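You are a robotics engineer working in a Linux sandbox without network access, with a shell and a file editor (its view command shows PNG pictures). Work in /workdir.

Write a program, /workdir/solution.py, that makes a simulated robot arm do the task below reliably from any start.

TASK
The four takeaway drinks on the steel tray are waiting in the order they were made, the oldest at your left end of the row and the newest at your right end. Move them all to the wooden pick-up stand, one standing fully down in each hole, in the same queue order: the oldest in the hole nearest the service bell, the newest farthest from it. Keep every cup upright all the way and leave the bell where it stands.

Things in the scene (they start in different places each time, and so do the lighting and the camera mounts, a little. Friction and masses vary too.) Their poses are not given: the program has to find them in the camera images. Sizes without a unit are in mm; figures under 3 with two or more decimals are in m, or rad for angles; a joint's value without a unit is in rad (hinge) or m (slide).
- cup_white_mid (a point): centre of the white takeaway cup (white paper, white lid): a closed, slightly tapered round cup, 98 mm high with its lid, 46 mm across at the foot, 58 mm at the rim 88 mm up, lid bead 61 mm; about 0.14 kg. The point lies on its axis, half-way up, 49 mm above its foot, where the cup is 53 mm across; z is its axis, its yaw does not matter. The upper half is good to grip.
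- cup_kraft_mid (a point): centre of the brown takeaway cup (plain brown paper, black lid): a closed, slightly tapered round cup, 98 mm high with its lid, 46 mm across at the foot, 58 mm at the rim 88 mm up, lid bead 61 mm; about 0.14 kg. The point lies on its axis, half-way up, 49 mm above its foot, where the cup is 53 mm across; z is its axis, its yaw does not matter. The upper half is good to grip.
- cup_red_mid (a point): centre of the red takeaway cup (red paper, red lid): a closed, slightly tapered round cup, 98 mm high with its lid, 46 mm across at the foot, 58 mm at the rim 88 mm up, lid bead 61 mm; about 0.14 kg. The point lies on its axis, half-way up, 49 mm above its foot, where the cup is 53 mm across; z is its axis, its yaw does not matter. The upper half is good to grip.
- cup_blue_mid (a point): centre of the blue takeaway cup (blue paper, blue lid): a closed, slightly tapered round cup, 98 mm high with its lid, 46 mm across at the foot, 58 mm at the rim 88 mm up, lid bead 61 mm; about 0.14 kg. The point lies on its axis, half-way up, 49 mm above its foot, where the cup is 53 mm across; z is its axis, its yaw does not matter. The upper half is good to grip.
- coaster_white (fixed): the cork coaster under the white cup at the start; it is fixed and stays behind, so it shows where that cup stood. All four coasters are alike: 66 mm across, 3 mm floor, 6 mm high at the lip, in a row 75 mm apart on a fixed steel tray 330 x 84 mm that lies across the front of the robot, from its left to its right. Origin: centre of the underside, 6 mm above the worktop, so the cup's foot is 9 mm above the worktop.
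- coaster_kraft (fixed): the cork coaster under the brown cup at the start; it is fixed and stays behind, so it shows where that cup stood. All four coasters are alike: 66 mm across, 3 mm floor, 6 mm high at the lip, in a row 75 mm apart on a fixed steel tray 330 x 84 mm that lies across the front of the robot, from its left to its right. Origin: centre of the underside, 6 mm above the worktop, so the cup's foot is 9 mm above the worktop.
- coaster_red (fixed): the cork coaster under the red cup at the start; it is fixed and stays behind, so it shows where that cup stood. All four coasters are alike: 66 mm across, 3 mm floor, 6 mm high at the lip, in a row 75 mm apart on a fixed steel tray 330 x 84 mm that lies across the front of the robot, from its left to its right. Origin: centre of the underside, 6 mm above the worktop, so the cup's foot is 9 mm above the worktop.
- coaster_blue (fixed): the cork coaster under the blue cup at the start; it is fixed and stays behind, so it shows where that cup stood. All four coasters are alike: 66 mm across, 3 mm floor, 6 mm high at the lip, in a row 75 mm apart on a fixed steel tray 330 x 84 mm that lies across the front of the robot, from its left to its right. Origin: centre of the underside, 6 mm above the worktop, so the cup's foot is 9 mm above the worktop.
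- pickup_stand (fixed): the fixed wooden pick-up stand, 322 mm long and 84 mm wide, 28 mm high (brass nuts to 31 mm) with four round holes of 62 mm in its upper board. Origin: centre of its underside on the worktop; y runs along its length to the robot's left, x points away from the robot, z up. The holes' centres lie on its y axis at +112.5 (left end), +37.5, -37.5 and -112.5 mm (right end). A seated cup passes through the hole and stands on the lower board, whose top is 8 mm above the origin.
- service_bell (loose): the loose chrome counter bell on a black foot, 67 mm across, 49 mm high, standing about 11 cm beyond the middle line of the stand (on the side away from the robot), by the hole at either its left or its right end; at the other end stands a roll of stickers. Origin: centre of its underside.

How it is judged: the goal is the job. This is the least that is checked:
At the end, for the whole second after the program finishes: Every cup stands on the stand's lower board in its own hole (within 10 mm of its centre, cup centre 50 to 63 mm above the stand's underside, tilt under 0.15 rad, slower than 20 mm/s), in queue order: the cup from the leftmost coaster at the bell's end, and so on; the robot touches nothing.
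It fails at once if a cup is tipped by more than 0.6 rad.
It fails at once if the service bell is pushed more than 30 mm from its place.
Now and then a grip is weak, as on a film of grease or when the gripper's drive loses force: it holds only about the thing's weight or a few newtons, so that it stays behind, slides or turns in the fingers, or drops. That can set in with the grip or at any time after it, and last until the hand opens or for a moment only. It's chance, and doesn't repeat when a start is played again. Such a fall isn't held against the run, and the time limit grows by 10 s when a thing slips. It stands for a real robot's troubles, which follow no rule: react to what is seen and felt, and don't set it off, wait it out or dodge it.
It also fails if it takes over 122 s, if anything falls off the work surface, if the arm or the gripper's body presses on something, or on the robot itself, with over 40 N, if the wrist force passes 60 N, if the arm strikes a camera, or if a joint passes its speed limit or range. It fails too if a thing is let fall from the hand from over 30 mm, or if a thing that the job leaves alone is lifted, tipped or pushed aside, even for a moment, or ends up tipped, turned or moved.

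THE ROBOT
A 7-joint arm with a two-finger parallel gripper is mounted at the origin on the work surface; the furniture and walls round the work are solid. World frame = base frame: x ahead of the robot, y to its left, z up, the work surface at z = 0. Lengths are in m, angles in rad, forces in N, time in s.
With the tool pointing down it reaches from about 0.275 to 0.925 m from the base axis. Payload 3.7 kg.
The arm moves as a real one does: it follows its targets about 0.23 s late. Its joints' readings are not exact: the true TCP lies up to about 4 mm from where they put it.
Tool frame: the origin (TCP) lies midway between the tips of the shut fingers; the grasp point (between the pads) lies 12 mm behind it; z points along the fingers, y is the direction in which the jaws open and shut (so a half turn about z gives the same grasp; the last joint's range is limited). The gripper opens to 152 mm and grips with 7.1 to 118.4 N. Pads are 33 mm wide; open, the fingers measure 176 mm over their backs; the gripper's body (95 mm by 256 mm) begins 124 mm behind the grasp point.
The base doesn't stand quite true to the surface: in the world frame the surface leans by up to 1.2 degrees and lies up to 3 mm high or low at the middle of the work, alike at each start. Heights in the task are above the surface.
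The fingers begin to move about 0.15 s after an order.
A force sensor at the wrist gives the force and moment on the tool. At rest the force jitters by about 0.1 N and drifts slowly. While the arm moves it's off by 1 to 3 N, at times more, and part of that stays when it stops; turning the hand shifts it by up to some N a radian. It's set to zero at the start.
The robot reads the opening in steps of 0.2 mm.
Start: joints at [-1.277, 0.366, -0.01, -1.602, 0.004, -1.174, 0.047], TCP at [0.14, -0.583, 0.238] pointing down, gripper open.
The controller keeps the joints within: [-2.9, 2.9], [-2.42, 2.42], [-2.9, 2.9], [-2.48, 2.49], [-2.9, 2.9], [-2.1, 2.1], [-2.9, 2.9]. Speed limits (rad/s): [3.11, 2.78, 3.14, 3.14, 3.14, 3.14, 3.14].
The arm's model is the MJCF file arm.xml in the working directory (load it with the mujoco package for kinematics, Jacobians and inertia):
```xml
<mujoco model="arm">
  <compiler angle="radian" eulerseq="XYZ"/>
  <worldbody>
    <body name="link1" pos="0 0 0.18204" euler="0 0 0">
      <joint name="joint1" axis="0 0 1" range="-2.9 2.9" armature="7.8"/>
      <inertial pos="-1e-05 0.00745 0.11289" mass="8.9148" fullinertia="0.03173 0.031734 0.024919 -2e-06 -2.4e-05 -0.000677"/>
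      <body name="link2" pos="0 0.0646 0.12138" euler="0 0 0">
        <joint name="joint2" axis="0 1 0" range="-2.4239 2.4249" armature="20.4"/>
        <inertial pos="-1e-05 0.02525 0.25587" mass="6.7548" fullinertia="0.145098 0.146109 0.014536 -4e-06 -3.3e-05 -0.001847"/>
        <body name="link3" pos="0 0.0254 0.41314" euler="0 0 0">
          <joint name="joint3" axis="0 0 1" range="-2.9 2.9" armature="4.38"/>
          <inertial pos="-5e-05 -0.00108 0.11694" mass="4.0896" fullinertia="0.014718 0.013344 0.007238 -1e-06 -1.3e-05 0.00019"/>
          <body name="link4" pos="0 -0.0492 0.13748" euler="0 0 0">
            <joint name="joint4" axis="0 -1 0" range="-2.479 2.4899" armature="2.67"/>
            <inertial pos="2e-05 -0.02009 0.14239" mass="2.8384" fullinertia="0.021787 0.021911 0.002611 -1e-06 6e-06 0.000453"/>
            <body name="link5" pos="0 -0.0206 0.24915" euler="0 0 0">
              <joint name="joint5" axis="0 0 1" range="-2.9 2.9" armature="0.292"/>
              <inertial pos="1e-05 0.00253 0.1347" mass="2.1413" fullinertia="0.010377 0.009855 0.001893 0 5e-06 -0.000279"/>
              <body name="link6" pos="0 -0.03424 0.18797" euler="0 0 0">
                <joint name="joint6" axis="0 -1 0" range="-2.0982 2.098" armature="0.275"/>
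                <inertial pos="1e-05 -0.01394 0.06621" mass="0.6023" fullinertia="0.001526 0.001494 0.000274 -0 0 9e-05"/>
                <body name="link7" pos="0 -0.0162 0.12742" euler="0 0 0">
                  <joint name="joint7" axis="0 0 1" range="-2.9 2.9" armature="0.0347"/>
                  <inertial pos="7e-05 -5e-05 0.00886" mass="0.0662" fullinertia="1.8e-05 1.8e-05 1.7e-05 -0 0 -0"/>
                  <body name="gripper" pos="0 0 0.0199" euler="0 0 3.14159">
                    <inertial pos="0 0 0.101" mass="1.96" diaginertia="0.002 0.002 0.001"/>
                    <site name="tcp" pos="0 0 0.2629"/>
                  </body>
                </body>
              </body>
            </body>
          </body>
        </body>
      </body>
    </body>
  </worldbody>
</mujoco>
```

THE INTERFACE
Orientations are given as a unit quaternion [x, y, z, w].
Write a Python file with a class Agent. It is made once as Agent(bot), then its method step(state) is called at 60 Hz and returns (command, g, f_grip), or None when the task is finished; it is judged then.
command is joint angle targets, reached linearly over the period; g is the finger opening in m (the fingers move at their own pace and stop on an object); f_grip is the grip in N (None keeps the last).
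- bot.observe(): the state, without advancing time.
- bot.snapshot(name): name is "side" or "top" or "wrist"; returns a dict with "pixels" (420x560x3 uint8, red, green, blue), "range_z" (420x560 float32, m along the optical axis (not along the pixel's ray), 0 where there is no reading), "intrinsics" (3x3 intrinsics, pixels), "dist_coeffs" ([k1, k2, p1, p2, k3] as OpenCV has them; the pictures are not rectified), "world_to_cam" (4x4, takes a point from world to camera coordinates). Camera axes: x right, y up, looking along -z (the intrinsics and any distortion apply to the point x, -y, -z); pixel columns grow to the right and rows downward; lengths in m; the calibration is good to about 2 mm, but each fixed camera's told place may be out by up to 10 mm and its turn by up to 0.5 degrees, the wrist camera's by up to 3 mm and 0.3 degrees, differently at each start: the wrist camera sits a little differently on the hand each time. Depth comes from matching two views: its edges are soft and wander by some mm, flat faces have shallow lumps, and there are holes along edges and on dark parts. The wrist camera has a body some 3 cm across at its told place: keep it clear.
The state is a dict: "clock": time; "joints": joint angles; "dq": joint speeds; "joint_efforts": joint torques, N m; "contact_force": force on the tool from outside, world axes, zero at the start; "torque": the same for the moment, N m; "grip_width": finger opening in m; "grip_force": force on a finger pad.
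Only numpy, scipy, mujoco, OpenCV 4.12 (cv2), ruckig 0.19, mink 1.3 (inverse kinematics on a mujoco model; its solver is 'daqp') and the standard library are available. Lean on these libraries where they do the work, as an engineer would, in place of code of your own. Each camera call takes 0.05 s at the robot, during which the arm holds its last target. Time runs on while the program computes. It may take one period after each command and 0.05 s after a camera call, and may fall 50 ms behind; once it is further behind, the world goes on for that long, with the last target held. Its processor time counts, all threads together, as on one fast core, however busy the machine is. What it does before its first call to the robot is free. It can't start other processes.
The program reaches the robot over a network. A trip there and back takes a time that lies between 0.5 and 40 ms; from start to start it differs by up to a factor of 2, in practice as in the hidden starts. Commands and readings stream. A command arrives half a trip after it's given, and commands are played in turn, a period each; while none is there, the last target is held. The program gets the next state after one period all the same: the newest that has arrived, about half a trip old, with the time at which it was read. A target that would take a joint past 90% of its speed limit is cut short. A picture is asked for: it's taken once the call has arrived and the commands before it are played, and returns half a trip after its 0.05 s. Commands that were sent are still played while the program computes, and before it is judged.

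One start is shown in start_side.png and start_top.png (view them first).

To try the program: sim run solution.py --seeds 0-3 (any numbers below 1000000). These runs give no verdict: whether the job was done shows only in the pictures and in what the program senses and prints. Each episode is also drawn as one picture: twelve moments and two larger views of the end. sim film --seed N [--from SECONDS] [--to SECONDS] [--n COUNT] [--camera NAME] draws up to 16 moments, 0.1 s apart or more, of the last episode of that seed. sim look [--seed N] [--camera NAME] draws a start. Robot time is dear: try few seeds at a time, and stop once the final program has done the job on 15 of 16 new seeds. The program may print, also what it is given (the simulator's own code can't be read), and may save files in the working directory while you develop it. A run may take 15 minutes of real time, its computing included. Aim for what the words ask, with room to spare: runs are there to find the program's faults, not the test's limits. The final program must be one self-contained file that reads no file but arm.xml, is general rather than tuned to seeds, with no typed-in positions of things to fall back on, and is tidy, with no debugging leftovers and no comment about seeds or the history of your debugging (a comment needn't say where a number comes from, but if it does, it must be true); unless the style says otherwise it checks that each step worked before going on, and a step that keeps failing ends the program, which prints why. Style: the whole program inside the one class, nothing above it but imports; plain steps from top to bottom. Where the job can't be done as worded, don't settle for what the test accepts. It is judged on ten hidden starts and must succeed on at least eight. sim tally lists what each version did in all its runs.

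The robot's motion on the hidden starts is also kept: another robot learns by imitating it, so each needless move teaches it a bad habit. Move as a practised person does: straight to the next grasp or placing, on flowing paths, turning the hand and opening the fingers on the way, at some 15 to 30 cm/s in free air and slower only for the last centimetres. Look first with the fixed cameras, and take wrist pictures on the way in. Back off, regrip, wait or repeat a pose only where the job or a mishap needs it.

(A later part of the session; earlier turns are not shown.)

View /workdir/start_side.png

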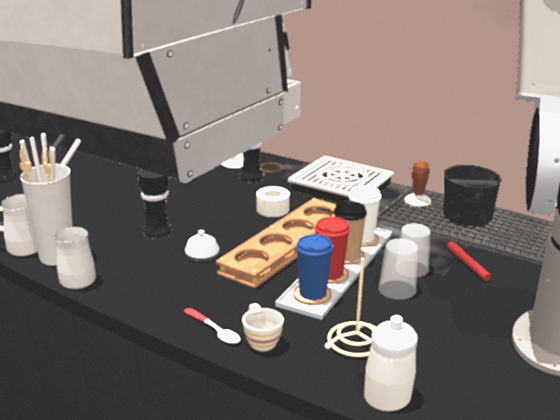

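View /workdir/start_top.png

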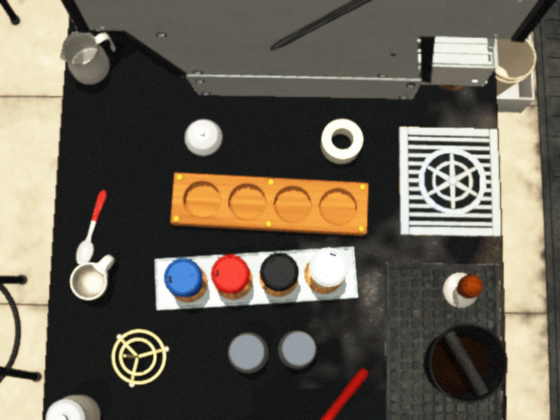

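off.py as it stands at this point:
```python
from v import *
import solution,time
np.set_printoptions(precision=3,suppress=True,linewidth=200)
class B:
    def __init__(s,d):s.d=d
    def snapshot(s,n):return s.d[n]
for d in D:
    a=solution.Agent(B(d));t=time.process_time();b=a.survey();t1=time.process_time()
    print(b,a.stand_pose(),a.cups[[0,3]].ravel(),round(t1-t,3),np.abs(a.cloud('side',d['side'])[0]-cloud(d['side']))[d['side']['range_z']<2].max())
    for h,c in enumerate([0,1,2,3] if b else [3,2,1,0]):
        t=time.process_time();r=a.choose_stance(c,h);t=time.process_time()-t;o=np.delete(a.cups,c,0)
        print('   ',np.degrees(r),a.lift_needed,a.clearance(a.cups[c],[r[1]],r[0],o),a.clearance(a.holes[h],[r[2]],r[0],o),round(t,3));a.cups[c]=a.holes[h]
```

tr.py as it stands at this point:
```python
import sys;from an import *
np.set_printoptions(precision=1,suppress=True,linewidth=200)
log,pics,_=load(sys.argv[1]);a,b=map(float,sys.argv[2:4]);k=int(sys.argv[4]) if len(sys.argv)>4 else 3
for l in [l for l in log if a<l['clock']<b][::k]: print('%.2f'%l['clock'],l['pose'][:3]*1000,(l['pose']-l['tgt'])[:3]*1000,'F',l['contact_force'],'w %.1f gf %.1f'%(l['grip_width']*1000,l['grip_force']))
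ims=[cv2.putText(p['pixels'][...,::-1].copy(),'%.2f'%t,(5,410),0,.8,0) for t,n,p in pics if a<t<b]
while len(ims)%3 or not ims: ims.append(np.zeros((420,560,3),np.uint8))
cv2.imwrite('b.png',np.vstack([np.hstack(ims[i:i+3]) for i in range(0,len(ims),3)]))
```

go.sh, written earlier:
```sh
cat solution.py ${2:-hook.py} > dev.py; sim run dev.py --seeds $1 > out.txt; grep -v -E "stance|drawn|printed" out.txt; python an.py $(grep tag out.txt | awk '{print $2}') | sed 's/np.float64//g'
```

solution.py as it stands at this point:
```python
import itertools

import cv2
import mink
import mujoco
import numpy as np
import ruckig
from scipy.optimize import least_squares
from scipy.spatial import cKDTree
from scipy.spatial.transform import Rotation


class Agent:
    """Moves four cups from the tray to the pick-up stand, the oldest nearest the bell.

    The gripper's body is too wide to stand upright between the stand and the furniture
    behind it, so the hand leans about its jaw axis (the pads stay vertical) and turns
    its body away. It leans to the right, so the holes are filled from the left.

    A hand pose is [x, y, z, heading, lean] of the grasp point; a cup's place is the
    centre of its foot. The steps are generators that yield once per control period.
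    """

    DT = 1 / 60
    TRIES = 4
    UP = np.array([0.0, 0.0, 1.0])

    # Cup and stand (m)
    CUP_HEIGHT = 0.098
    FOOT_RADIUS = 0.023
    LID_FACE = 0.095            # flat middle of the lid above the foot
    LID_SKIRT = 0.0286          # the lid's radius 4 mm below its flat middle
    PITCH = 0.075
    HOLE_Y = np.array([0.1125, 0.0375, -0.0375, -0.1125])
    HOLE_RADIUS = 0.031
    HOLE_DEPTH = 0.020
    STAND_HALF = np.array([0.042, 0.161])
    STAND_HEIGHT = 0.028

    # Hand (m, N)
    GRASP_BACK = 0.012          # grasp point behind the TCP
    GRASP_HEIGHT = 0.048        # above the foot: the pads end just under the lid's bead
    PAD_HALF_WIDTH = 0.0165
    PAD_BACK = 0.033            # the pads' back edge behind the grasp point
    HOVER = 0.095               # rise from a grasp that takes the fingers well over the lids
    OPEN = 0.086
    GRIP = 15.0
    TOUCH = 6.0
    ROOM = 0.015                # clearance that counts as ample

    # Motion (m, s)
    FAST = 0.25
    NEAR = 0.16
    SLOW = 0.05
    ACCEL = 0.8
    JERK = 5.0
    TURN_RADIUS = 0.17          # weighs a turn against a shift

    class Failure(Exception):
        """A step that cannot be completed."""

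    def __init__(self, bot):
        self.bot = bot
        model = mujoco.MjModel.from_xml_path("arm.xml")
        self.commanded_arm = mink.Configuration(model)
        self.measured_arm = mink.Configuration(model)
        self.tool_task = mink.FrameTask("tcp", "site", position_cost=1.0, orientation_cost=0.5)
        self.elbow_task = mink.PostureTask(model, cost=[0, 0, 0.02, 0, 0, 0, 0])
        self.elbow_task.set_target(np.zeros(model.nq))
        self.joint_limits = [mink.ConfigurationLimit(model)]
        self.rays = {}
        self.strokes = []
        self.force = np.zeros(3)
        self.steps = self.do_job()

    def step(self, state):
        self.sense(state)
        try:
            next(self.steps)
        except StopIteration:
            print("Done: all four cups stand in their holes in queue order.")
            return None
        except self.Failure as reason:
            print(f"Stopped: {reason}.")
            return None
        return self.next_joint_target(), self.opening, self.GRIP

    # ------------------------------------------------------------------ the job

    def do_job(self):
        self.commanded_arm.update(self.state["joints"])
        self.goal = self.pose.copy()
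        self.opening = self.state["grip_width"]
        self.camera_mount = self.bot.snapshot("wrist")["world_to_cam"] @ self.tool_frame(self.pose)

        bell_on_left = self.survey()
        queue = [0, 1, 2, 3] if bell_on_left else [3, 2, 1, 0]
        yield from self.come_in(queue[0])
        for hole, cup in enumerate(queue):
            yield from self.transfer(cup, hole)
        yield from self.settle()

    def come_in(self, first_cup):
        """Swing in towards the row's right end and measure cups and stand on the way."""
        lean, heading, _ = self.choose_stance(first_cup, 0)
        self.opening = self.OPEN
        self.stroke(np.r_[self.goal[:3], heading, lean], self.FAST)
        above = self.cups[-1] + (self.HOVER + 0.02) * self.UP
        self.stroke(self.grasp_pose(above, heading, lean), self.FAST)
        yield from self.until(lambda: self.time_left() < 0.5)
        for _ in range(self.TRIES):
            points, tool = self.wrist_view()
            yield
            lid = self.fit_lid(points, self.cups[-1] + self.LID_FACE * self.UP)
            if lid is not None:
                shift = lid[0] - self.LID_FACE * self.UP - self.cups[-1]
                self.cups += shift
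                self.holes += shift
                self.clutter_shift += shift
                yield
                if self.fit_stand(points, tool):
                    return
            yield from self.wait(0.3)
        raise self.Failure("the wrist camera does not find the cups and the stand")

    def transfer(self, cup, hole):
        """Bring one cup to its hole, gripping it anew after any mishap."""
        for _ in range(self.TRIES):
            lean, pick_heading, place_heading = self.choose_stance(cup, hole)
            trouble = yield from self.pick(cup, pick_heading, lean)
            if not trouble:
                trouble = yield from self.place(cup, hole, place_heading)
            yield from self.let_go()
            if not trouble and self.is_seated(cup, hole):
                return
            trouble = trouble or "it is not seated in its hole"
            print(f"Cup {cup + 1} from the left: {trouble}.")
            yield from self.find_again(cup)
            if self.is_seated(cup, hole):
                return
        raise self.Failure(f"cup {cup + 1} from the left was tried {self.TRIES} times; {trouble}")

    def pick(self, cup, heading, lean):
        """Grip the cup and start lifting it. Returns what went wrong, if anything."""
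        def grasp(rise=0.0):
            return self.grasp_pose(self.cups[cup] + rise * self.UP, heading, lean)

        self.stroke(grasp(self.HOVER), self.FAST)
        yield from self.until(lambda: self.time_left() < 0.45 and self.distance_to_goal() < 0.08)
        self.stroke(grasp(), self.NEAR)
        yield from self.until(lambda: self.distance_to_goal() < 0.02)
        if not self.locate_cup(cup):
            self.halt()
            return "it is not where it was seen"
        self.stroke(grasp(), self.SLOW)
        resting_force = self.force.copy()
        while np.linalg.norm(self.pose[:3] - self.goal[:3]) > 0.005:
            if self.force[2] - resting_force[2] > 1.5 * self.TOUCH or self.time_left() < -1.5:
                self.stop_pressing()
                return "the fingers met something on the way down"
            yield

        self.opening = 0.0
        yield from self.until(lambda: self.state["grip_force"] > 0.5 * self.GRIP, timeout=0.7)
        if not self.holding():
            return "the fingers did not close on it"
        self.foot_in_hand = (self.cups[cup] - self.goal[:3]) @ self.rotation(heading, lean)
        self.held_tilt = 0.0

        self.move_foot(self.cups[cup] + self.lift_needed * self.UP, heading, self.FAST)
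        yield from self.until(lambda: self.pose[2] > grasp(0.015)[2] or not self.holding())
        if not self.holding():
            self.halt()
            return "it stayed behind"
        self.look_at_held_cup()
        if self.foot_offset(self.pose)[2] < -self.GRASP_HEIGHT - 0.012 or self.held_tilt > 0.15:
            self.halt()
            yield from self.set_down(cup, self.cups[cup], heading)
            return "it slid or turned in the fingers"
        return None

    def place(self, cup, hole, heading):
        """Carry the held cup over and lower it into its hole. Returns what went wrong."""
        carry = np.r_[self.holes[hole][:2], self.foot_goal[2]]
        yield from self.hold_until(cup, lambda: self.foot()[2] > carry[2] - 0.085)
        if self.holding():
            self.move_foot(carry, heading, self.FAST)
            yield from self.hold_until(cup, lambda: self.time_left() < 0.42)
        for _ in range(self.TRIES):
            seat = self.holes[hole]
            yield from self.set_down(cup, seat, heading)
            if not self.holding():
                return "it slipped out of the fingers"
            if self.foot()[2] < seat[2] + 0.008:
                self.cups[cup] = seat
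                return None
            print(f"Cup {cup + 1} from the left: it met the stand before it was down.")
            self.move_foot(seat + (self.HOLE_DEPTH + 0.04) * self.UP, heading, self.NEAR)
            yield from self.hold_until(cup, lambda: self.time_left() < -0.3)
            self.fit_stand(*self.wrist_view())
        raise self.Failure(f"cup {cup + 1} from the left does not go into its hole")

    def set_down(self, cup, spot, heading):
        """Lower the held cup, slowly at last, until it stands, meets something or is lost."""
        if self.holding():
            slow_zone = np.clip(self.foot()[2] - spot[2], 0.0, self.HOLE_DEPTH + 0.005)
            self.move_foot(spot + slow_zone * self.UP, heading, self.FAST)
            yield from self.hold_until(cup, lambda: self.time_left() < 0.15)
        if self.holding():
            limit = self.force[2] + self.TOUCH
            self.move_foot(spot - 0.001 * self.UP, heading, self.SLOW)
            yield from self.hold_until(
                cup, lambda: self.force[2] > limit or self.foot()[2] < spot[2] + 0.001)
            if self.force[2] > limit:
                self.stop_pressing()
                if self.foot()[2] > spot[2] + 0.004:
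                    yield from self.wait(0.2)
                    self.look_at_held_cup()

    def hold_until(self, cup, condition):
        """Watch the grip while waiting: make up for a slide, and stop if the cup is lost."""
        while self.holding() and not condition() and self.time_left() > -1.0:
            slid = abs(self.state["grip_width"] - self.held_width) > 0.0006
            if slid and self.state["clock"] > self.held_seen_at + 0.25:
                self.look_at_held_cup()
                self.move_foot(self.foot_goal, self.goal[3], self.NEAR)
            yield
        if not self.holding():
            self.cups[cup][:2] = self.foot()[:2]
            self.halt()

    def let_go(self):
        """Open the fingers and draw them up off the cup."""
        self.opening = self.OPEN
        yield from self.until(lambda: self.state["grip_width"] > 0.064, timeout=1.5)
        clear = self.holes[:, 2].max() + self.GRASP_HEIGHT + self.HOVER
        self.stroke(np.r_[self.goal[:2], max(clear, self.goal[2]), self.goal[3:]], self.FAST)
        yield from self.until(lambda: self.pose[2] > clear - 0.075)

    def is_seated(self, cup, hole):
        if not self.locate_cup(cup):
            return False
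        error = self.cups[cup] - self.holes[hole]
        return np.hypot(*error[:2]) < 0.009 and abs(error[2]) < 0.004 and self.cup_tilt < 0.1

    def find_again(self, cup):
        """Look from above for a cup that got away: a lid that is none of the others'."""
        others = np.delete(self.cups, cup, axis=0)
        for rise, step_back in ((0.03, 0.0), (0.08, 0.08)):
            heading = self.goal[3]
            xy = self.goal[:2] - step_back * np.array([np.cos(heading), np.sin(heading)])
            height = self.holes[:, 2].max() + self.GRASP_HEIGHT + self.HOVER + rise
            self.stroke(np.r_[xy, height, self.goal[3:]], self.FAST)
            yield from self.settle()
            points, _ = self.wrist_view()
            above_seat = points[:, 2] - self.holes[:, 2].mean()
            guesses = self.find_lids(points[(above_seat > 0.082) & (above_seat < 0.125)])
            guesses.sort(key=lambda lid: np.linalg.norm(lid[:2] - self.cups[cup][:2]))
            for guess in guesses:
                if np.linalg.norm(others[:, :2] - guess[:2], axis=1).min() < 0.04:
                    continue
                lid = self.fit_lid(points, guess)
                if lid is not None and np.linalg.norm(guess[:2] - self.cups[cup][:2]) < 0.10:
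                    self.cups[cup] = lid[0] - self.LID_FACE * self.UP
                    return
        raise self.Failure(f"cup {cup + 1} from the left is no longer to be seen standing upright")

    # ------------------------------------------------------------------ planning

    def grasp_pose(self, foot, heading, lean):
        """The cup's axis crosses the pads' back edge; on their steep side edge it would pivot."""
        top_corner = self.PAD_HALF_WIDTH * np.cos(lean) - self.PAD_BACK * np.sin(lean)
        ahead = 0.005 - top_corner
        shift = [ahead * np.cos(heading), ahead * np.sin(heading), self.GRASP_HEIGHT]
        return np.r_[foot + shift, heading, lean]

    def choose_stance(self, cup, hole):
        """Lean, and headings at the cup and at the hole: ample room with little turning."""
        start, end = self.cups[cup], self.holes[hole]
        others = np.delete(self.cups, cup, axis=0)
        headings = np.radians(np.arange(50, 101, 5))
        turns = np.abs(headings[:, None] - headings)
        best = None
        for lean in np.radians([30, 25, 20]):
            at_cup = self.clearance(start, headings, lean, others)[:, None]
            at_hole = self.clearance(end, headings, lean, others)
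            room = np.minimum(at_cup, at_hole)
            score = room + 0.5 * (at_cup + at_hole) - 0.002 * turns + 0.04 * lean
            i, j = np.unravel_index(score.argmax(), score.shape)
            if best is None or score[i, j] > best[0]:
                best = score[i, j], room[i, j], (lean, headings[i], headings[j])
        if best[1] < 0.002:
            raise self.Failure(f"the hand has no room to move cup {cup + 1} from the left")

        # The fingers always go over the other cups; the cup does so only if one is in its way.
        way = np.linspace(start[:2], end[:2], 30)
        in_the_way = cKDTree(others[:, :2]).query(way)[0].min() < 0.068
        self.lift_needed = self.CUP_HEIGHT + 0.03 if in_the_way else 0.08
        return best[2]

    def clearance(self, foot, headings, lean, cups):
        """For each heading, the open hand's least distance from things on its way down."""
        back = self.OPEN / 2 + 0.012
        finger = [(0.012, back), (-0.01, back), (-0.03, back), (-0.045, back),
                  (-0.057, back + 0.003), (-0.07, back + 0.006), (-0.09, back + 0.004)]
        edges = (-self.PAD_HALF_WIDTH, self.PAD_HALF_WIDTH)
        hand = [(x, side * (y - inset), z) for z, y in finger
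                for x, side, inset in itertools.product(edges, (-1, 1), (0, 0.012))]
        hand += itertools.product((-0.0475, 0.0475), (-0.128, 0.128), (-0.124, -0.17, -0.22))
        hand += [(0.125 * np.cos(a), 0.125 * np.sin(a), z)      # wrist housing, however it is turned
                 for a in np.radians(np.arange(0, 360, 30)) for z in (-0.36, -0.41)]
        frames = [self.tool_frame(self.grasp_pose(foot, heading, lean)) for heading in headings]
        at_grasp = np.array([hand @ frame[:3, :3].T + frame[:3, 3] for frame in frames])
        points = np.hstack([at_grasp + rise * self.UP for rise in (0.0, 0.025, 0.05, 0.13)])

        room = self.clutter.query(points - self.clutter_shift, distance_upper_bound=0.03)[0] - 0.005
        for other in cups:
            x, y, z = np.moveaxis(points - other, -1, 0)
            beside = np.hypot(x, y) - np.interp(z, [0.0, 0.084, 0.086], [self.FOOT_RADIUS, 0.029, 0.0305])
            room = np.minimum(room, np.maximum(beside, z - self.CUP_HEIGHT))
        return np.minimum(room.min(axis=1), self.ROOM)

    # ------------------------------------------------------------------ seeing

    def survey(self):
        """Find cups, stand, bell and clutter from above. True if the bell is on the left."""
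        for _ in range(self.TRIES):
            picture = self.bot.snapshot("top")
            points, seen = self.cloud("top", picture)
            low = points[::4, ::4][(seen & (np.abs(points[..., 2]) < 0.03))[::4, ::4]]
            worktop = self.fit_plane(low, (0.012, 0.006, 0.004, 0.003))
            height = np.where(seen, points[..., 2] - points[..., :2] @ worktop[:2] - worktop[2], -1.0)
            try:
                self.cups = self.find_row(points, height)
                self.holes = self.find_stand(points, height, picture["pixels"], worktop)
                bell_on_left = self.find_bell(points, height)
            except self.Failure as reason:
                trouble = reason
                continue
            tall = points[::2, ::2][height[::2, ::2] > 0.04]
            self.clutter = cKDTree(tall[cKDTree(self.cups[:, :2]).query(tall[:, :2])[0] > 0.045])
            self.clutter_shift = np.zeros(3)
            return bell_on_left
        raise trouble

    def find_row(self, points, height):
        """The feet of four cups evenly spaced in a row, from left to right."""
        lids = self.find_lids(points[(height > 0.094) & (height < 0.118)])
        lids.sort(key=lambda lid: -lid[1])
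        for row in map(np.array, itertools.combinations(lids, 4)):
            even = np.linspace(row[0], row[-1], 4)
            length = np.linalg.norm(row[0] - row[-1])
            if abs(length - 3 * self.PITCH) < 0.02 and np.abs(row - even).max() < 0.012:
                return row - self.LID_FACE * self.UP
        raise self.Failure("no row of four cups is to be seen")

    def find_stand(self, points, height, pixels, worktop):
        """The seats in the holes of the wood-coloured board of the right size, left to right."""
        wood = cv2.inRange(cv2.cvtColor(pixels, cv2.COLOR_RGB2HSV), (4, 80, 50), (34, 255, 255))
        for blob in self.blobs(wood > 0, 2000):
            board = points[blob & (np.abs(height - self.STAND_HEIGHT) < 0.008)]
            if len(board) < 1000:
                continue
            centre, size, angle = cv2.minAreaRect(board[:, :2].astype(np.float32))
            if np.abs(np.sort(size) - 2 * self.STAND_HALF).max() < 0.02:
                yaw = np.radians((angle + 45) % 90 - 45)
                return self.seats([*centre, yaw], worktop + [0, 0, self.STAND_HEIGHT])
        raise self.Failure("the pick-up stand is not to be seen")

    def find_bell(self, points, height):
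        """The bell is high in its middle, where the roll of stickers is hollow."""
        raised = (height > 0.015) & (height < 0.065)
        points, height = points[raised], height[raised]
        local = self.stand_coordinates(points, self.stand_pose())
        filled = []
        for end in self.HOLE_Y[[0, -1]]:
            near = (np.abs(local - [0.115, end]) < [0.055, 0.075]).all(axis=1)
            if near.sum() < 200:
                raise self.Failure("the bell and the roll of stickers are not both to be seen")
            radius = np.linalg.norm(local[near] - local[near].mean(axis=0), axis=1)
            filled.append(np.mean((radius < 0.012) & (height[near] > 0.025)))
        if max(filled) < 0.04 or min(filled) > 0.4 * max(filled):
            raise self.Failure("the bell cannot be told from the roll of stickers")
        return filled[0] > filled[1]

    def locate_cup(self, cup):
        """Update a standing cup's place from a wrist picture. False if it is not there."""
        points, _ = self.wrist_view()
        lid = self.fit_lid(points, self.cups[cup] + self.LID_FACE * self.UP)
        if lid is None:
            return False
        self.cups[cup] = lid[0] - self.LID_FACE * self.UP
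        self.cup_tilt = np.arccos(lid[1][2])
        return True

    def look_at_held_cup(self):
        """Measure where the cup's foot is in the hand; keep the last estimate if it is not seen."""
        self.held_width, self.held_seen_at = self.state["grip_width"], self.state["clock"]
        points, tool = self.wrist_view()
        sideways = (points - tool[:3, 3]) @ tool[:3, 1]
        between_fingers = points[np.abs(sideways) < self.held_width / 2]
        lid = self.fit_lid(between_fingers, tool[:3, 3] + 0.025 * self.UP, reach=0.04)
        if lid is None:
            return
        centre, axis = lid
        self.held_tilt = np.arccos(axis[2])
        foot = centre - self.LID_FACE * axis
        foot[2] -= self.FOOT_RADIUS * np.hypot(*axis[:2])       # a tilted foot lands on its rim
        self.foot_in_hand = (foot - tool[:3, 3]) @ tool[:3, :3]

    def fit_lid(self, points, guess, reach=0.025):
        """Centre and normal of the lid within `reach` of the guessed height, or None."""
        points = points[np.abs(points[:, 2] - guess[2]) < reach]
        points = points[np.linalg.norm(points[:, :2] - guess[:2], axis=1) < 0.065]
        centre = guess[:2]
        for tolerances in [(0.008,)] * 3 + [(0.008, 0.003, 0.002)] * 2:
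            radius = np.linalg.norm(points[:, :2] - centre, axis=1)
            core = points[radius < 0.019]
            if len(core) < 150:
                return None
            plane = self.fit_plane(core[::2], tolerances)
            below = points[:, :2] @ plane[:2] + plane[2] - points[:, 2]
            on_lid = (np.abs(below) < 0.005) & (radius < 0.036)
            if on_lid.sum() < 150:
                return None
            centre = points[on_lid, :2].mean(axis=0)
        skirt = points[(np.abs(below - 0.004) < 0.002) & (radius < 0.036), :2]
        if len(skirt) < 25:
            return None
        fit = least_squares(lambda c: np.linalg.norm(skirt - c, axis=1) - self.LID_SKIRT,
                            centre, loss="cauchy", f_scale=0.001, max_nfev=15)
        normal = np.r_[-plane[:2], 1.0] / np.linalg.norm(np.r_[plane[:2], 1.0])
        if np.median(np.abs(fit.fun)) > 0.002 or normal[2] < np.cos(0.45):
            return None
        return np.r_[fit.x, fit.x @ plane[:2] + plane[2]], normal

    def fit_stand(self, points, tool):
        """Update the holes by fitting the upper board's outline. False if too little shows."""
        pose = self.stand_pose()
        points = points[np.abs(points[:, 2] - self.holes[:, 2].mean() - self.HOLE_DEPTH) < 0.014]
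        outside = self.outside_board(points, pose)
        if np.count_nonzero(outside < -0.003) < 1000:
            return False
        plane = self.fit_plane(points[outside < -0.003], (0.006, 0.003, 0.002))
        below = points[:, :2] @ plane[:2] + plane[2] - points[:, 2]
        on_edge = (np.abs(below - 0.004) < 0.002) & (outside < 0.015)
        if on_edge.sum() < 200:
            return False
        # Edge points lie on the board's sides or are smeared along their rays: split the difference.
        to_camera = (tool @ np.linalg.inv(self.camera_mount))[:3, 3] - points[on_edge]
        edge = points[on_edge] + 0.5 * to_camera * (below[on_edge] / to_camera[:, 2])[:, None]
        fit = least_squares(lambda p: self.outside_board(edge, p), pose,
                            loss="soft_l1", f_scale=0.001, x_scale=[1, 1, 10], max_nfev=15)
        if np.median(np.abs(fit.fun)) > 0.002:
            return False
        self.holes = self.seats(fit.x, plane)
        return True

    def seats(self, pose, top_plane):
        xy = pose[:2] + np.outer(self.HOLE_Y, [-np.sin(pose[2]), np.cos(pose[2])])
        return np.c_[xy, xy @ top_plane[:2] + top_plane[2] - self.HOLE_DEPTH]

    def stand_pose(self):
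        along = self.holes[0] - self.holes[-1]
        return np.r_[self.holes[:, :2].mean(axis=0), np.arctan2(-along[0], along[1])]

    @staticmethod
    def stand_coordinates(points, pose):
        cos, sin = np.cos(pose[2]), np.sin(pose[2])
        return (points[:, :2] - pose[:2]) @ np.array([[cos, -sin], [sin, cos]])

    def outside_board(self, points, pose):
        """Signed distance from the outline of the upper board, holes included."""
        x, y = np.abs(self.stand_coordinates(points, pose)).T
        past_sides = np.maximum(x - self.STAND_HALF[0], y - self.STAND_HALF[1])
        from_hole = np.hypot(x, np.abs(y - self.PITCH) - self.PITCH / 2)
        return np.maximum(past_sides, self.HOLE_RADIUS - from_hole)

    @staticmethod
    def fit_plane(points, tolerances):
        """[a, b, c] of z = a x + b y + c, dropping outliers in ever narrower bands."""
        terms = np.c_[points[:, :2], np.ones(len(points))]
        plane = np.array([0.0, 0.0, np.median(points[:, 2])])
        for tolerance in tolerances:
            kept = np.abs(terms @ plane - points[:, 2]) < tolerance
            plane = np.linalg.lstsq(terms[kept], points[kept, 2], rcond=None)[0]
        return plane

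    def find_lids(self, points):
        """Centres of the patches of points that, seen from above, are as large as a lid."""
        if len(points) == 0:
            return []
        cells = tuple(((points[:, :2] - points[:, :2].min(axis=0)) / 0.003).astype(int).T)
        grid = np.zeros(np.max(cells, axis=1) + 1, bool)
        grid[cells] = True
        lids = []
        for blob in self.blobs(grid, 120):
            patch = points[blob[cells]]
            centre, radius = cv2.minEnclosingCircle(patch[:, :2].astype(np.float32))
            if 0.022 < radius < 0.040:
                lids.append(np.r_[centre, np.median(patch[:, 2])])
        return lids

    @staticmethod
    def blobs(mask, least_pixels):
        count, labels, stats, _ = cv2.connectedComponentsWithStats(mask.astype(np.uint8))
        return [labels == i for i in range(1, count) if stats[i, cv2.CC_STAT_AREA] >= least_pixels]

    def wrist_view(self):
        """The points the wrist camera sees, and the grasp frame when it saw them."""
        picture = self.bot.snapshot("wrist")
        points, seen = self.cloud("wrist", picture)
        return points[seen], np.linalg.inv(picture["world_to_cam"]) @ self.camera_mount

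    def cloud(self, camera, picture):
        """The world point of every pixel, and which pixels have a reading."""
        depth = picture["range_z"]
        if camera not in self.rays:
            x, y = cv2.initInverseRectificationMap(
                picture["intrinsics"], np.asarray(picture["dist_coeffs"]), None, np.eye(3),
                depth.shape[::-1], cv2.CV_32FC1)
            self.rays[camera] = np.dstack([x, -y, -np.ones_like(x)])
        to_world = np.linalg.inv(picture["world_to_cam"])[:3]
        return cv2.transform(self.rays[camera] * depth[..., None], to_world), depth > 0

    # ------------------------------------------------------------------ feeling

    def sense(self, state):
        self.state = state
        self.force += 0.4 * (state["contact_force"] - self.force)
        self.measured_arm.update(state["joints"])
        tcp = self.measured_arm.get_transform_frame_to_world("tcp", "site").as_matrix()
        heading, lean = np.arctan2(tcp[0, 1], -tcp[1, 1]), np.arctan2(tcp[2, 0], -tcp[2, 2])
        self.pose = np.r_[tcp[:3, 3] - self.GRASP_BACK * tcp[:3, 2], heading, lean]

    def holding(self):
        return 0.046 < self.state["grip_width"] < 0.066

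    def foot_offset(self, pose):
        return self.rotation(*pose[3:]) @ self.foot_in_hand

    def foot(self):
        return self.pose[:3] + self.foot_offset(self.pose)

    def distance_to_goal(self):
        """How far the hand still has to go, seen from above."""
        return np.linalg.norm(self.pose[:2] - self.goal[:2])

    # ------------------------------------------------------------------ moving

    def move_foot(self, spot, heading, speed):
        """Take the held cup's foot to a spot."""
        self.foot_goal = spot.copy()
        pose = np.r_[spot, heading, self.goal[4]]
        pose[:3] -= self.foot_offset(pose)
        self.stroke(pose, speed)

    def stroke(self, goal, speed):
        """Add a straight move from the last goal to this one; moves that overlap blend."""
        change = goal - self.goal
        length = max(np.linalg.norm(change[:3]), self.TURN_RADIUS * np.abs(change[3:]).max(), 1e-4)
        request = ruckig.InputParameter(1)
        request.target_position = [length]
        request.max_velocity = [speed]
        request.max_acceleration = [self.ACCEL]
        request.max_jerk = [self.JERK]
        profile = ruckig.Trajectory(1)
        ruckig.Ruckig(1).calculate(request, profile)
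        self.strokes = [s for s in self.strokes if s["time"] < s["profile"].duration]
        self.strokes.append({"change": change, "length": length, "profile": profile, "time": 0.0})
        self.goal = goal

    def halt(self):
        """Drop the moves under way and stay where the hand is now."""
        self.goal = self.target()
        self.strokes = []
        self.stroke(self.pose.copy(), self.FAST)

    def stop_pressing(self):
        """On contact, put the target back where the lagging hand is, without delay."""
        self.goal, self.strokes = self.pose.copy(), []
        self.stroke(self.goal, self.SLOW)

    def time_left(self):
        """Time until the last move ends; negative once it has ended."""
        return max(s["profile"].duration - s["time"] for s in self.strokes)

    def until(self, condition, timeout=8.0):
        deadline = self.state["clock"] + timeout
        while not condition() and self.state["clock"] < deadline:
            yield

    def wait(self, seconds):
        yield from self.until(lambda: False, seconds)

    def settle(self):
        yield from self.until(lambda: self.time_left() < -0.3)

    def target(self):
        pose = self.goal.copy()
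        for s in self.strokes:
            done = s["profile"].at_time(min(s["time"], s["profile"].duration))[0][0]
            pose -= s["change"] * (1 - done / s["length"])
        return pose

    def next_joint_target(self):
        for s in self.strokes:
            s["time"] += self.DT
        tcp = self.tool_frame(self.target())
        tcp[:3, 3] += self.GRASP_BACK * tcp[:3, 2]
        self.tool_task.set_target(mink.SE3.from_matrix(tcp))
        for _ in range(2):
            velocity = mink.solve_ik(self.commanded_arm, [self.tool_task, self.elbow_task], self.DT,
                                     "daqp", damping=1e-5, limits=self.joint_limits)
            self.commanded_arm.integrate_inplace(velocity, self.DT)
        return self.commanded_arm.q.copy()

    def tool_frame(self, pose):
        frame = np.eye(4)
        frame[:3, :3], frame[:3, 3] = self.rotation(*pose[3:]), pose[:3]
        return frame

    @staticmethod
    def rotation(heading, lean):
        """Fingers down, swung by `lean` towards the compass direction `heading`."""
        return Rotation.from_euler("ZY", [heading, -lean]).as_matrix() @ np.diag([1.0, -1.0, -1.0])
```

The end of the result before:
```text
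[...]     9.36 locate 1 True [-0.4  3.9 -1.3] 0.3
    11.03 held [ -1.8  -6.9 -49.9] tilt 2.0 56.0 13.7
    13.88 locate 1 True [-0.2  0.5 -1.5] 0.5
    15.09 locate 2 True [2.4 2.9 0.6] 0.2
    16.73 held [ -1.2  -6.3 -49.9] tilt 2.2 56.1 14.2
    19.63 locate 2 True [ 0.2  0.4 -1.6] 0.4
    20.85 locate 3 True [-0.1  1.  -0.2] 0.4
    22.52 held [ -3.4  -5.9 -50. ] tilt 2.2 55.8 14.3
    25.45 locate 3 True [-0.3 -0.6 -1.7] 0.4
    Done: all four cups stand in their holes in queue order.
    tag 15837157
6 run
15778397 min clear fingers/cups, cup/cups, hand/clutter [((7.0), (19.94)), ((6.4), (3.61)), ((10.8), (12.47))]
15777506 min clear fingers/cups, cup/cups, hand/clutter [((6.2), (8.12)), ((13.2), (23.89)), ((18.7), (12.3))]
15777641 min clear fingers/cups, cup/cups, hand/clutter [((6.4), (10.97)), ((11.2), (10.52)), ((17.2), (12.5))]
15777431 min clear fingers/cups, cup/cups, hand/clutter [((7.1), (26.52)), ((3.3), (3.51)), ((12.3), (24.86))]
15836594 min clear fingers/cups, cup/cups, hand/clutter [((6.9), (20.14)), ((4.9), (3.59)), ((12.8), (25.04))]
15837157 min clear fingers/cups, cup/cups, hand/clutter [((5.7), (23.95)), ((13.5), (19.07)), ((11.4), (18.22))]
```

```bash
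cd /workdir; python - <<'E'
s=open('solution.py').read()
def rep(a,b):
    global s
    assert s.count(a)==1,(a,s.count(a));s=s.replace(a,b)
rep("mink.ConfigurationLimit(model)","mink.ConfigurationLimit(model, min_distance_from_limits=0.04)")
rep("points[::2, ::2][height[::2, ::2] > 0.04]","points[::3, ::3][height[::3, ::3] > 0.04]")
rep("- 0.005\n        for other","- 0.007\n        for other")
open('solution.py','w').write(s)
E
python off.py | head -10
cat hook.py - > fault.py <<'E'
Logged=Agent
class Agent(Logged):
    fired=set();till=-1;now=-1;tgt=0
    def transfer(s,cup,hole):
        s.now=hole;s.c=cup
        if hole==2: s.holes[2:]+=[0.012,-0.008,0]
        yield from super().transfer(cup,hole)
    def step(s,st):
        r=super().step(st)
        if r is None: return r
        if s.opening==0 and s.holding() and s.now not in s.fired and hasattr(s,'foot_in_hand') and st['grip_force']>5:
            f=s.foot();h=s.holes[s.now];d=np.linalg.norm(f[:2]-h[:2])
            if (s.now==0) or (s.now==1 and d<.01 and f[2]-h[2]<.035) or (s.now==3 and d<.075):
                s.fired.add(s.now);s.till=st['clock']+.45;s.P('FAULT',s.now)
        return (r[0],0.064,r[2]) if st['clock']<s.till else r
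E
bash go.sh 13-14 fault.py
```

```text
False [ 0.565 -0.002  0.068] [ 0.447  0.058  0.014  0.428 -0.164  0.012] 0.061 7.147865469137038e-05
    [30. 65. 65.] 0.128 [0.015] [0.015] 0.015
    [30. 70. 70.] 0.128 [0.015] [0.012] 0.016
    [30. 75. 75.] 0.08 [0.015] [0.015] 0.016
    [30. 70. 70.] 0.128 [0.015] [0.011] 0.016
False [ 0.576 -0.057 -0.085] [ 0.441  0.061  0.017  0.422 -0.162  0.014] 0.056 7.537308881855331e-05
    [30. 65. 55.] 0.128 [0.015] [0.015] 0.015
    [30. 65. 65.] 0.128 [0.015] [0.014] 0.015
    [30. 70. 70.] 0.128 [0.015] [0.015] 0.017
    [30. 65. 65.] 0.128 [0.015] [0.015] 0.015
seed 13: ran (34.3 s, 0.05 s of it while the program computed)
  peaks (forces smoothed over 0.04 s; joint_speed as a share of its limit): {'wrist_N': 30.33, 'joint_speed': 0.53}
    2.38 stand True [-4.4 -9.8 -2.5] [ 1.6 -1.3 -0.6  1.1 -1.3 -1.1]
    3.70 locate 0 True [ 0.5  3.5 -0.5] 0.9
    4.84 FAULT 0
    5.34 held [  6.7  -8.6 -63.8] tilt 1.5 63.9 0.1
    5.34 halt [ 1.2 -0.4 -1.6]
    5.61 held [  4.4  -6.7 -89.3] tilt 1.9 59.3 15.0
    Cup 1 from the left: it slid or turned in the fingers.
    7.28 locate 0 True [-0.1  0.1  0. ] 0.6
    7.53 locate 0 True [-0.   0.1  0. ] 0.7
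    9.59 held [ -1.6  -7.1 -49.9] tilt 2.1 55.8 13.9
    10.59 held [ -2.1  -5.8 -48.6] tilt 2.9 55.0 13.9
    12.47 locate 0 True [ 3.7  2.  -0.8] 1.5
    13.63 locate 1 True [-0.4  4.  -1.2] 0.4
    15.28 held [  0.9  -2.  -48.7] tilt 6.2 54.9 15.3
    16.65 FAULT 1
    16.82 held [  0.7  -2.6 -49. ] tilt 5.8 55.8 0.0
    17.08 held [  3.2   0.7 -63.9] tilt 0.7 63.9 0.0
    17.68 locate 1 True [ 2.7  2.2 -1.5] 0.6
    18.87 locate 2 True [2.4 2.8 0.6] 0.3
    20.51 held [ -1.6  -6.3 -50. ] tilt 2.4 56.1 14.1
    22.32 touch [-1.6 -1.2 10.3] [ 0.9  1.2 18.2]
    22.52 held [ -2.4  -7.9 -45.7] tilt 0.3 55.3 13.8
    Cup 3 from the left: it met the stand before it was down.
    23.51 stand True [-4.4 -9.8 -2.5] [  0.7   2.8  -0.2 -12.7  10.7  -0.9]
    25.69 locate 2 True [-0.4  0.6 -0.8] 0.3
    26.93 locate 3 True [ 0.1  0.8 -0.2] 0.6
    28.57 held [ -3.6  -5.6 -50. ] tilt 2.4 55.8 14.2
    29.41 FAULT 3
    29.57 held [ -3.2  -5.5 -49.8] tilt 1.2 56.6 0.3
    29.83 held [ -3.1  -5.3 -49.8] tilt 1.2 63.9 0.0
    30.10 held [ -3.1  -5.3 -49.8] tilt 1.2 59.1 0.0
    30.18 halt [ 1.3 -1.  -0.7]
    Cup 4 from the left: it slipped out of the fingers.
    Stopped: cup 4 from the left is no longer to be seen standing upright.
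    tag 15942411
seed 14: ran (32.92 s, 0.07 s of it while the program computed)
  peaks (forces smoothed over 0.04 s; joint_speed as a share of its limit): {'wrist_N': 31.09, 'joint_speed': 0.52}
    2.32 stand True [  1.7 -14.    0.2] [ 6.7 -3.1  0.4  1.2 -3.6 -0.9]
    3.63 locate 0 True [ 4.   3.  -0.3] 0.1
    4.78 FAULT 0
    5.28 held [  6.3  -9.4 -64.1] tilt 1.6 63.9 0.1
    5.28 halt [-0.7  0.2 -2. ]
    5.54 held [  3.5  -8.  -90.2] tilt 2.0 59.3 15.0
    Cup 1 from the left: it slid or turned in the fingers.
    7.22 locate 0 True [-0.2  0.2  0. ] 0.2
    7.47 locate 0 True [ 0.1 -0.2 -0. ] 0.2
    9.51 held [ -1.7  -6.7 -49.7] tilt 2.0 55.5 15.1
    12.38 locate 0 True [-0.2  2.  -0.4] 0.1
    13.63 locate 1 True [1.9 1.7 0.8] 0.5
    15.27 held [ -1.9  -6.5 -49.9] tilt 2.0 55.3 15.1
    16.70 FAULT 1
    16.87 held [ -3.3  -6.2 -49.9] tilt 0.9 56.3 0.0
    17.13 held [ -4.2   0.2 -62.6] tilt 3.1 63.9 0.1
    17.72 locate 1 True [ 4.5  4.7 -0.3] 0.5
    18.95 locate 2 True [2.7 1.1 0.4] 0.2
    20.61 held [ -0.6  -6.  -49.7] tilt 1.7 55.6 15.1
    22.38 touch [-2.   0.4  9.8] [ 0.7  0.2 19.9]
    22.57 held [ -2.8  -7.5 -46. ] tilt 0.5 55.2 13.8
    Cup 3 from the left: it met the stand before it was down.
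    23.56 stand True [  1.7 -14.    0.2] [ -0.8   2.7   0.6 -12.4  10.8   0.3]
    25.74 locate 2 True [-0.1  1.6 -0.6] 0.5
    26.99 locate 3 True [-0.   0.8  0.1] 0.3
    28.64 held [ -3.2  -5.4 -49.8] tilt 2.0 55.0 15.2
    29.47 FAULT 3
    29.63 held [ -3.5  -5.8 -49.9] tilt 1.2 55.8 0.0
    29.90 held [ -3.5  -5.7 -49.9] tilt 1.2 63.9 0.0
    30.17 held [ -5.4   2.  -85.3] tilt 3.9 59.5 17.7
    30.23 touch [-2.8 -0.5 15. ] [ 1.3  6.9 -1.9]
    30.45 locate 3 True [ 3.6  2.7 -0. ] 1.6
    Done: all four cups stand in their holes in queue order.
    tag 15942987
2 run
15942411 min clear fingers/cups, cup/cups, hand/clutter [((0.4), (6.69)), ((11.8), (25.08)), ((9.8), (31.3))]
15942987 min clear fingers/cups, cup/cups, hand/clutter [((1.5), (6.66)), ((9.2), (30.35)), ((10.4), (31.27))]
```

View /workdir/pics/film_19_13.png

```bash
cd /workdir; grep drawn out.txt; python tr.py 15942411 5 7.7 5; python tr.py 15942411 29.3 33 6
```

```text
The path /workdir/pics/film_19_13.png does not exist. Please provide a valid path.
```

```text
seed 13 drawn, picture: /workdir/pics/film_27_13.png
seed 14 drawn, picture: /workdir/pics/film_27_14.png
5.01 [447.7  97.6  62.7] [ 0.   1.3 -4.5] F [ 1.2 -2.3 -1.5] w 56.6 gf 0.1
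5.09 [447.7  97.6  62.7] [  0.    1.3 -14.1] F [ 1.7 -1.1 -0.1] w 62.6 gf 0.0
5.17 [447.7  97.5  62.9] [ -0.    1.3 -28.3] F [ 2.9  0.5 -1.2] w 63.8 gf 0.0
5.26 [444.7  97.3  66.9] [ -3.    1.1 -40.5] F [ 1.6 -0.3 -1.9] w 63.9 gf 0.0
5.34 [441.8  97.6  77.1] [ -6.    1.4 -42.7] F [ 1.  -0.7 -1. ] w 63.9 gf 0.1
5.47 [443.6  96.4  98.9] [ -3.3   0.1 -20.3] F [1.5 0.6 0.1] w 63.1 gf 0.1
5.56 [444.8  95.5 108.6] [-0.3 -0.9 -6.8] F [ 1.5 -0.9 -0. ] w 59.3 gf 15.0
5.69 [445.5  94.8 114.1] [ 1.8 -1.9  7.2] F [ 1.6 -0.7 -1. ] w 59.3 gf 15.0
5.78 [445.4  95.1 114. ] [ 3.  -1.8 16. ] F [ 1.8 -0.6 -2.4] w 59.3 gf 15.0
5.86 [445.7  95.2 113.2] [ 4.1 -1.7 19.5] F [-0.5 -0.3 -0.5] w 59.3 gf 15.0
5.94 [447.7  95.1 108.2] [ 6.4 -1.4 13.2] F [ 2.9 -0.6 -0. ] w 59.3 gf 15.0
6.03 [445.9  96.3 102.2] [4.2 0.2 2.4] F [ 7.8 -2.7 34.2] w 59.3 gf 15.0
6.11 [446.6  97.3 100.6] [ 4.6  1.5 -2. ] F [ 7.7 -4.1 30.4] w 59.3 gf 15.0
6.19 [446.6  97.3 100.7] [ 4.6  1.5 -1.7] F [ 6.9 -4.2 29.6] w 59.3 gf 15.0
6.28 [445.2  97.5 100.1] [ 3.2  1.7 -2.3] F [ 0.1 -0.1 -0.2] w 66.9 gf 0.4
6.36 [444.6  97.6  99.9] [ 2.6  1.8 -5.1] F [ 1.9 -0.1  0.5] w 81.4 gf 0.0
6.44 [443.6  96.9  99.6] [  1.6   1.1 -15.8] F [ 1.7 -0.9 -0.4] w 85.2 gf 0.0
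6.53 [442.1  96.8 101.6] [  0.1   1.  -32.1] F [ 3.4 -0.8 -1.9] w 85.9 gf 0.0
6.61 [438.4  97.3 107.9] [ -3.6   1.5 -46.8] F [ 2.2 -1.  -2.6] w 86.0 gf 0.0
6.69 [435.6  97.6 120. ] [ -6.4   1.7 -52.5] F [-0.1 -0.4 -2.1] w 86.0 gf 0.0
6.78 [436.5  96.9 136.8] [ -5.5   1.1 -46.4] F [ 2.4 -1.4 -1.4] w 86.0 gf 0.0
6.86 [437.7  96.4 154. ] [ -4.3   0.6 -33.1] F [ 1.1 -1.4 -0.3] w 86.0 gf 0.0
6.94 [438.3  96.3 168. ] [ -3.7   0.5 -19.8] F [0.3 0.4 0.1] w 86.0 gf 0.0
7.03 [439.1  96.1 177.4] [ -3.    0.2 -10.5] F [ 2.3 -1.7  1.1] w 86.0 gf 0.0
7.11 [440.1  95.9 182.4] [-1.9  0.1 -5.4] F [ 1.8 -0.7  0.4] w 86.0 gf 0.0
7.19 [440.6  95.9 184.6] [-1.4  0.1 -3.2] F [ 1.6 -0.7  0.3] w 86.0 gf 0.0
7.28 [440.9  96.  185.6] [-1.2  0.1 -2.2] F [ 1.6 -0.8 -0.2] w 86.0 gf 0.0
7.46 [441.4  96.1 186.8] [-0.9  0.2 -0.2] F [ 1.4 -0.5  0.1] w 86.0 gf 0.0
7.59 [441.6  96.1 187.2] [-2.   0.3  4.1] F [ 1.9 -0.8 -0.2] w 86.0 gf 0.0
7.67 [441.6  96.1 187.2] [-4.4  0.3 12.9] F [ 1.9 -0.7 -0.2] w 86.0 gf 0.0
29.31 [ 494.4 -119.1  144.2] [-56.2 -14.6   2.6] F [ 1.2 -2.  -2. ] w 55.8 gf 14.2
29.41 [ 516.5 -113.8  144.4] [-54.1 -13.7   3.8] F [ 1.2 -0.5 -1.4] w 55.8 gf 14.2
29.51 [ 539.  -108.5  144.5] [-44.3 -11.2  10.7] F [ 1.5 -2.  -0.2] w 55.8 gf 14.2
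29.67 [ 567.7 -100.4  140.4] [-20.6  -4.1  20. ] F [ 2.4 -0.6 -0.1] w 62.8 gf 0.0
29.77 [578.7 -97.4 133.1] [-9.8 -0.9 28. ] F [1.6 0.1 2. ] w 63.9 gf 0.0
29.92 [586.2 -96.6 116.9] [-2.3 -0.1 24. ] F [1.3 0.4 0.7] w 63.9 gf 0.0
30.02 [589.4 -97.7 106.5] [ 0.9 -1.1 18.8] F [ 1.4 -0.3  0.3] w 64.1 gf 0.0
30.17 [592.  -98.5  95.3] [ 3.5 -1.9 10.7] F [ 1.4 -1.2 -1. ] w 46.6 gf 0.0
30.27 [590.6 -97.5  90.2] [ 1.8 -0.8  4.8] F [ 1.5 -0.7 -1.1] w 24.8 gf 0.0
30.37 [589.7 -97.   87.5] [-0.4  0.4 -1.9] F [ 1.4 -1.1 -0.6] w 12.2 gf 0.0
30.47 [589.6 -96.9  87. ] [-1.9  1.3 -6.4] F [ 1.1 -1.2  0.2] w 30.7 gf 0.2
30.57 [589.3 -96.7  87. ] [-2.4  1.6 -7.3] F [-4.2 -0.8  2.6] w 52.8 gf 2.6
30.67 [588.5 -95.5  87.4] [-3.3  2.8 -7.1] F [-1.2 -0.6  2.1] w 75.2 gf 1.5
30.77 [588.6 -95.7  88.3] [ -3.2   2.6 -11.6] F [ 0.1 -1.8  1. ] w 84.7 gf 0.7
30.87 [589.7 -96.8  90.5] [ -2.1   1.5 -27.2] F [ 1.5 -0.9 -1.8] w 85.9 gf 0.0
30.97 [590.1 -97.4  97.9] [ -1.7   0.9 -45.5] F [ 0.8 -1.2 -2.4] w 86.0 gf 0.0
31.07 [590.8 -97.3 113.8] [ -0.9   1.  -53.2] F [ 1.9 -2.5 -2. ] w 86.0 gf 0.0
31.17 [592.2 -97.5 136.2] [  0.4   0.8 -45.3] F [ 1.1 -1.1 -0.7] w 86.0 gf 0.0
31.27 [593.1 -97.7 158.2] [  1.3   0.7 -28.8] F [ 1.7 -1.3  0.6] w 86.0 gf 0.0
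31.37 [593.3 -97.9 174.2] [  1.5   0.5 -13.5] F [1.5 0.1 1.7] w 86.0 gf 0.0
31.47 [592.8 -97.9 182.4] [ 1.   0.4 -5.3] F [ 0.9 -0.9  0.8] w 86.0 gf 0.0
31.57 [592.2 -97.9 185.2] [ 0.4  0.4 -2.5] F [ 1.3 -1.1 -0.4] w 86.0 gf 0.0
31.67 [591.7 -97.8 185.9] [-0.1  0.5 -1.8] F [ 1.7 -1.4 -0.3] w 86.0 gf 0.0
31.82 [591.6 -97.8 186.6] [ 0.2  1.1 -1.6] F [ 1.5 -1.  -0.5] w 86.0 gf 0.0
31.92 [591.7 -97.9 187.1] [ 2.7  5.3 -4.1] F [ 1.3 -0.9 -0.3] w 86.0 gf 0.0
32.02 [591.2 -97.6 188.1] [  8.   15.5 -10.3] F [ 1.7 -1.2 -1. ] w 86.0 gf 0.0
32.12 [589.1 -98.7 191.1] [ 14.3  29.1 -17.8] F [ 2.5  0.4 -1.4] w 86.0 gf 0.0
32.22 [ 584.4 -107.   197.4] [ 18.8  36.5 -23. ] F [ 1.2 -0.4 -0.6] w 86.0 gf 0.0
32.32 [ 577.6 -121.   206.7] [ 19.6  35.9 -23.3] F [ 2.   0.3 -1.2] w 86.0 gf 0.0
32.42 [ 569.7 -136.8  217.1] [ 16.3  28.1 -18.6] F [ 2.1 -1.4  0.3] w 86.0 gf 0.0
32.52 [ 562.5 -150.5  226.3] [ 10.6  16.9 -11.3] F [ 1.6 -1.6  1. ] w 86.0 gf 0.0
32.62 [ 557.1 -160.1  232.5] [ 5.3  7.5 -5.2] F [ 1.4 -2.   0.4] w 86.0 gf 0.0
32.72 [ 554.1 -164.8  235.6] [ 2.3  2.8 -2.1] F [ 0.8 -1.   0.8] w 86.0 gf 0.0
32.82 [ 552.7 -166.4  236.6] [ 0.9  1.2 -1. ] F [ 1.6 -1.  -0.6] w 86.0 gf 0.0
```

View /workdir/pics/film_27_13.png

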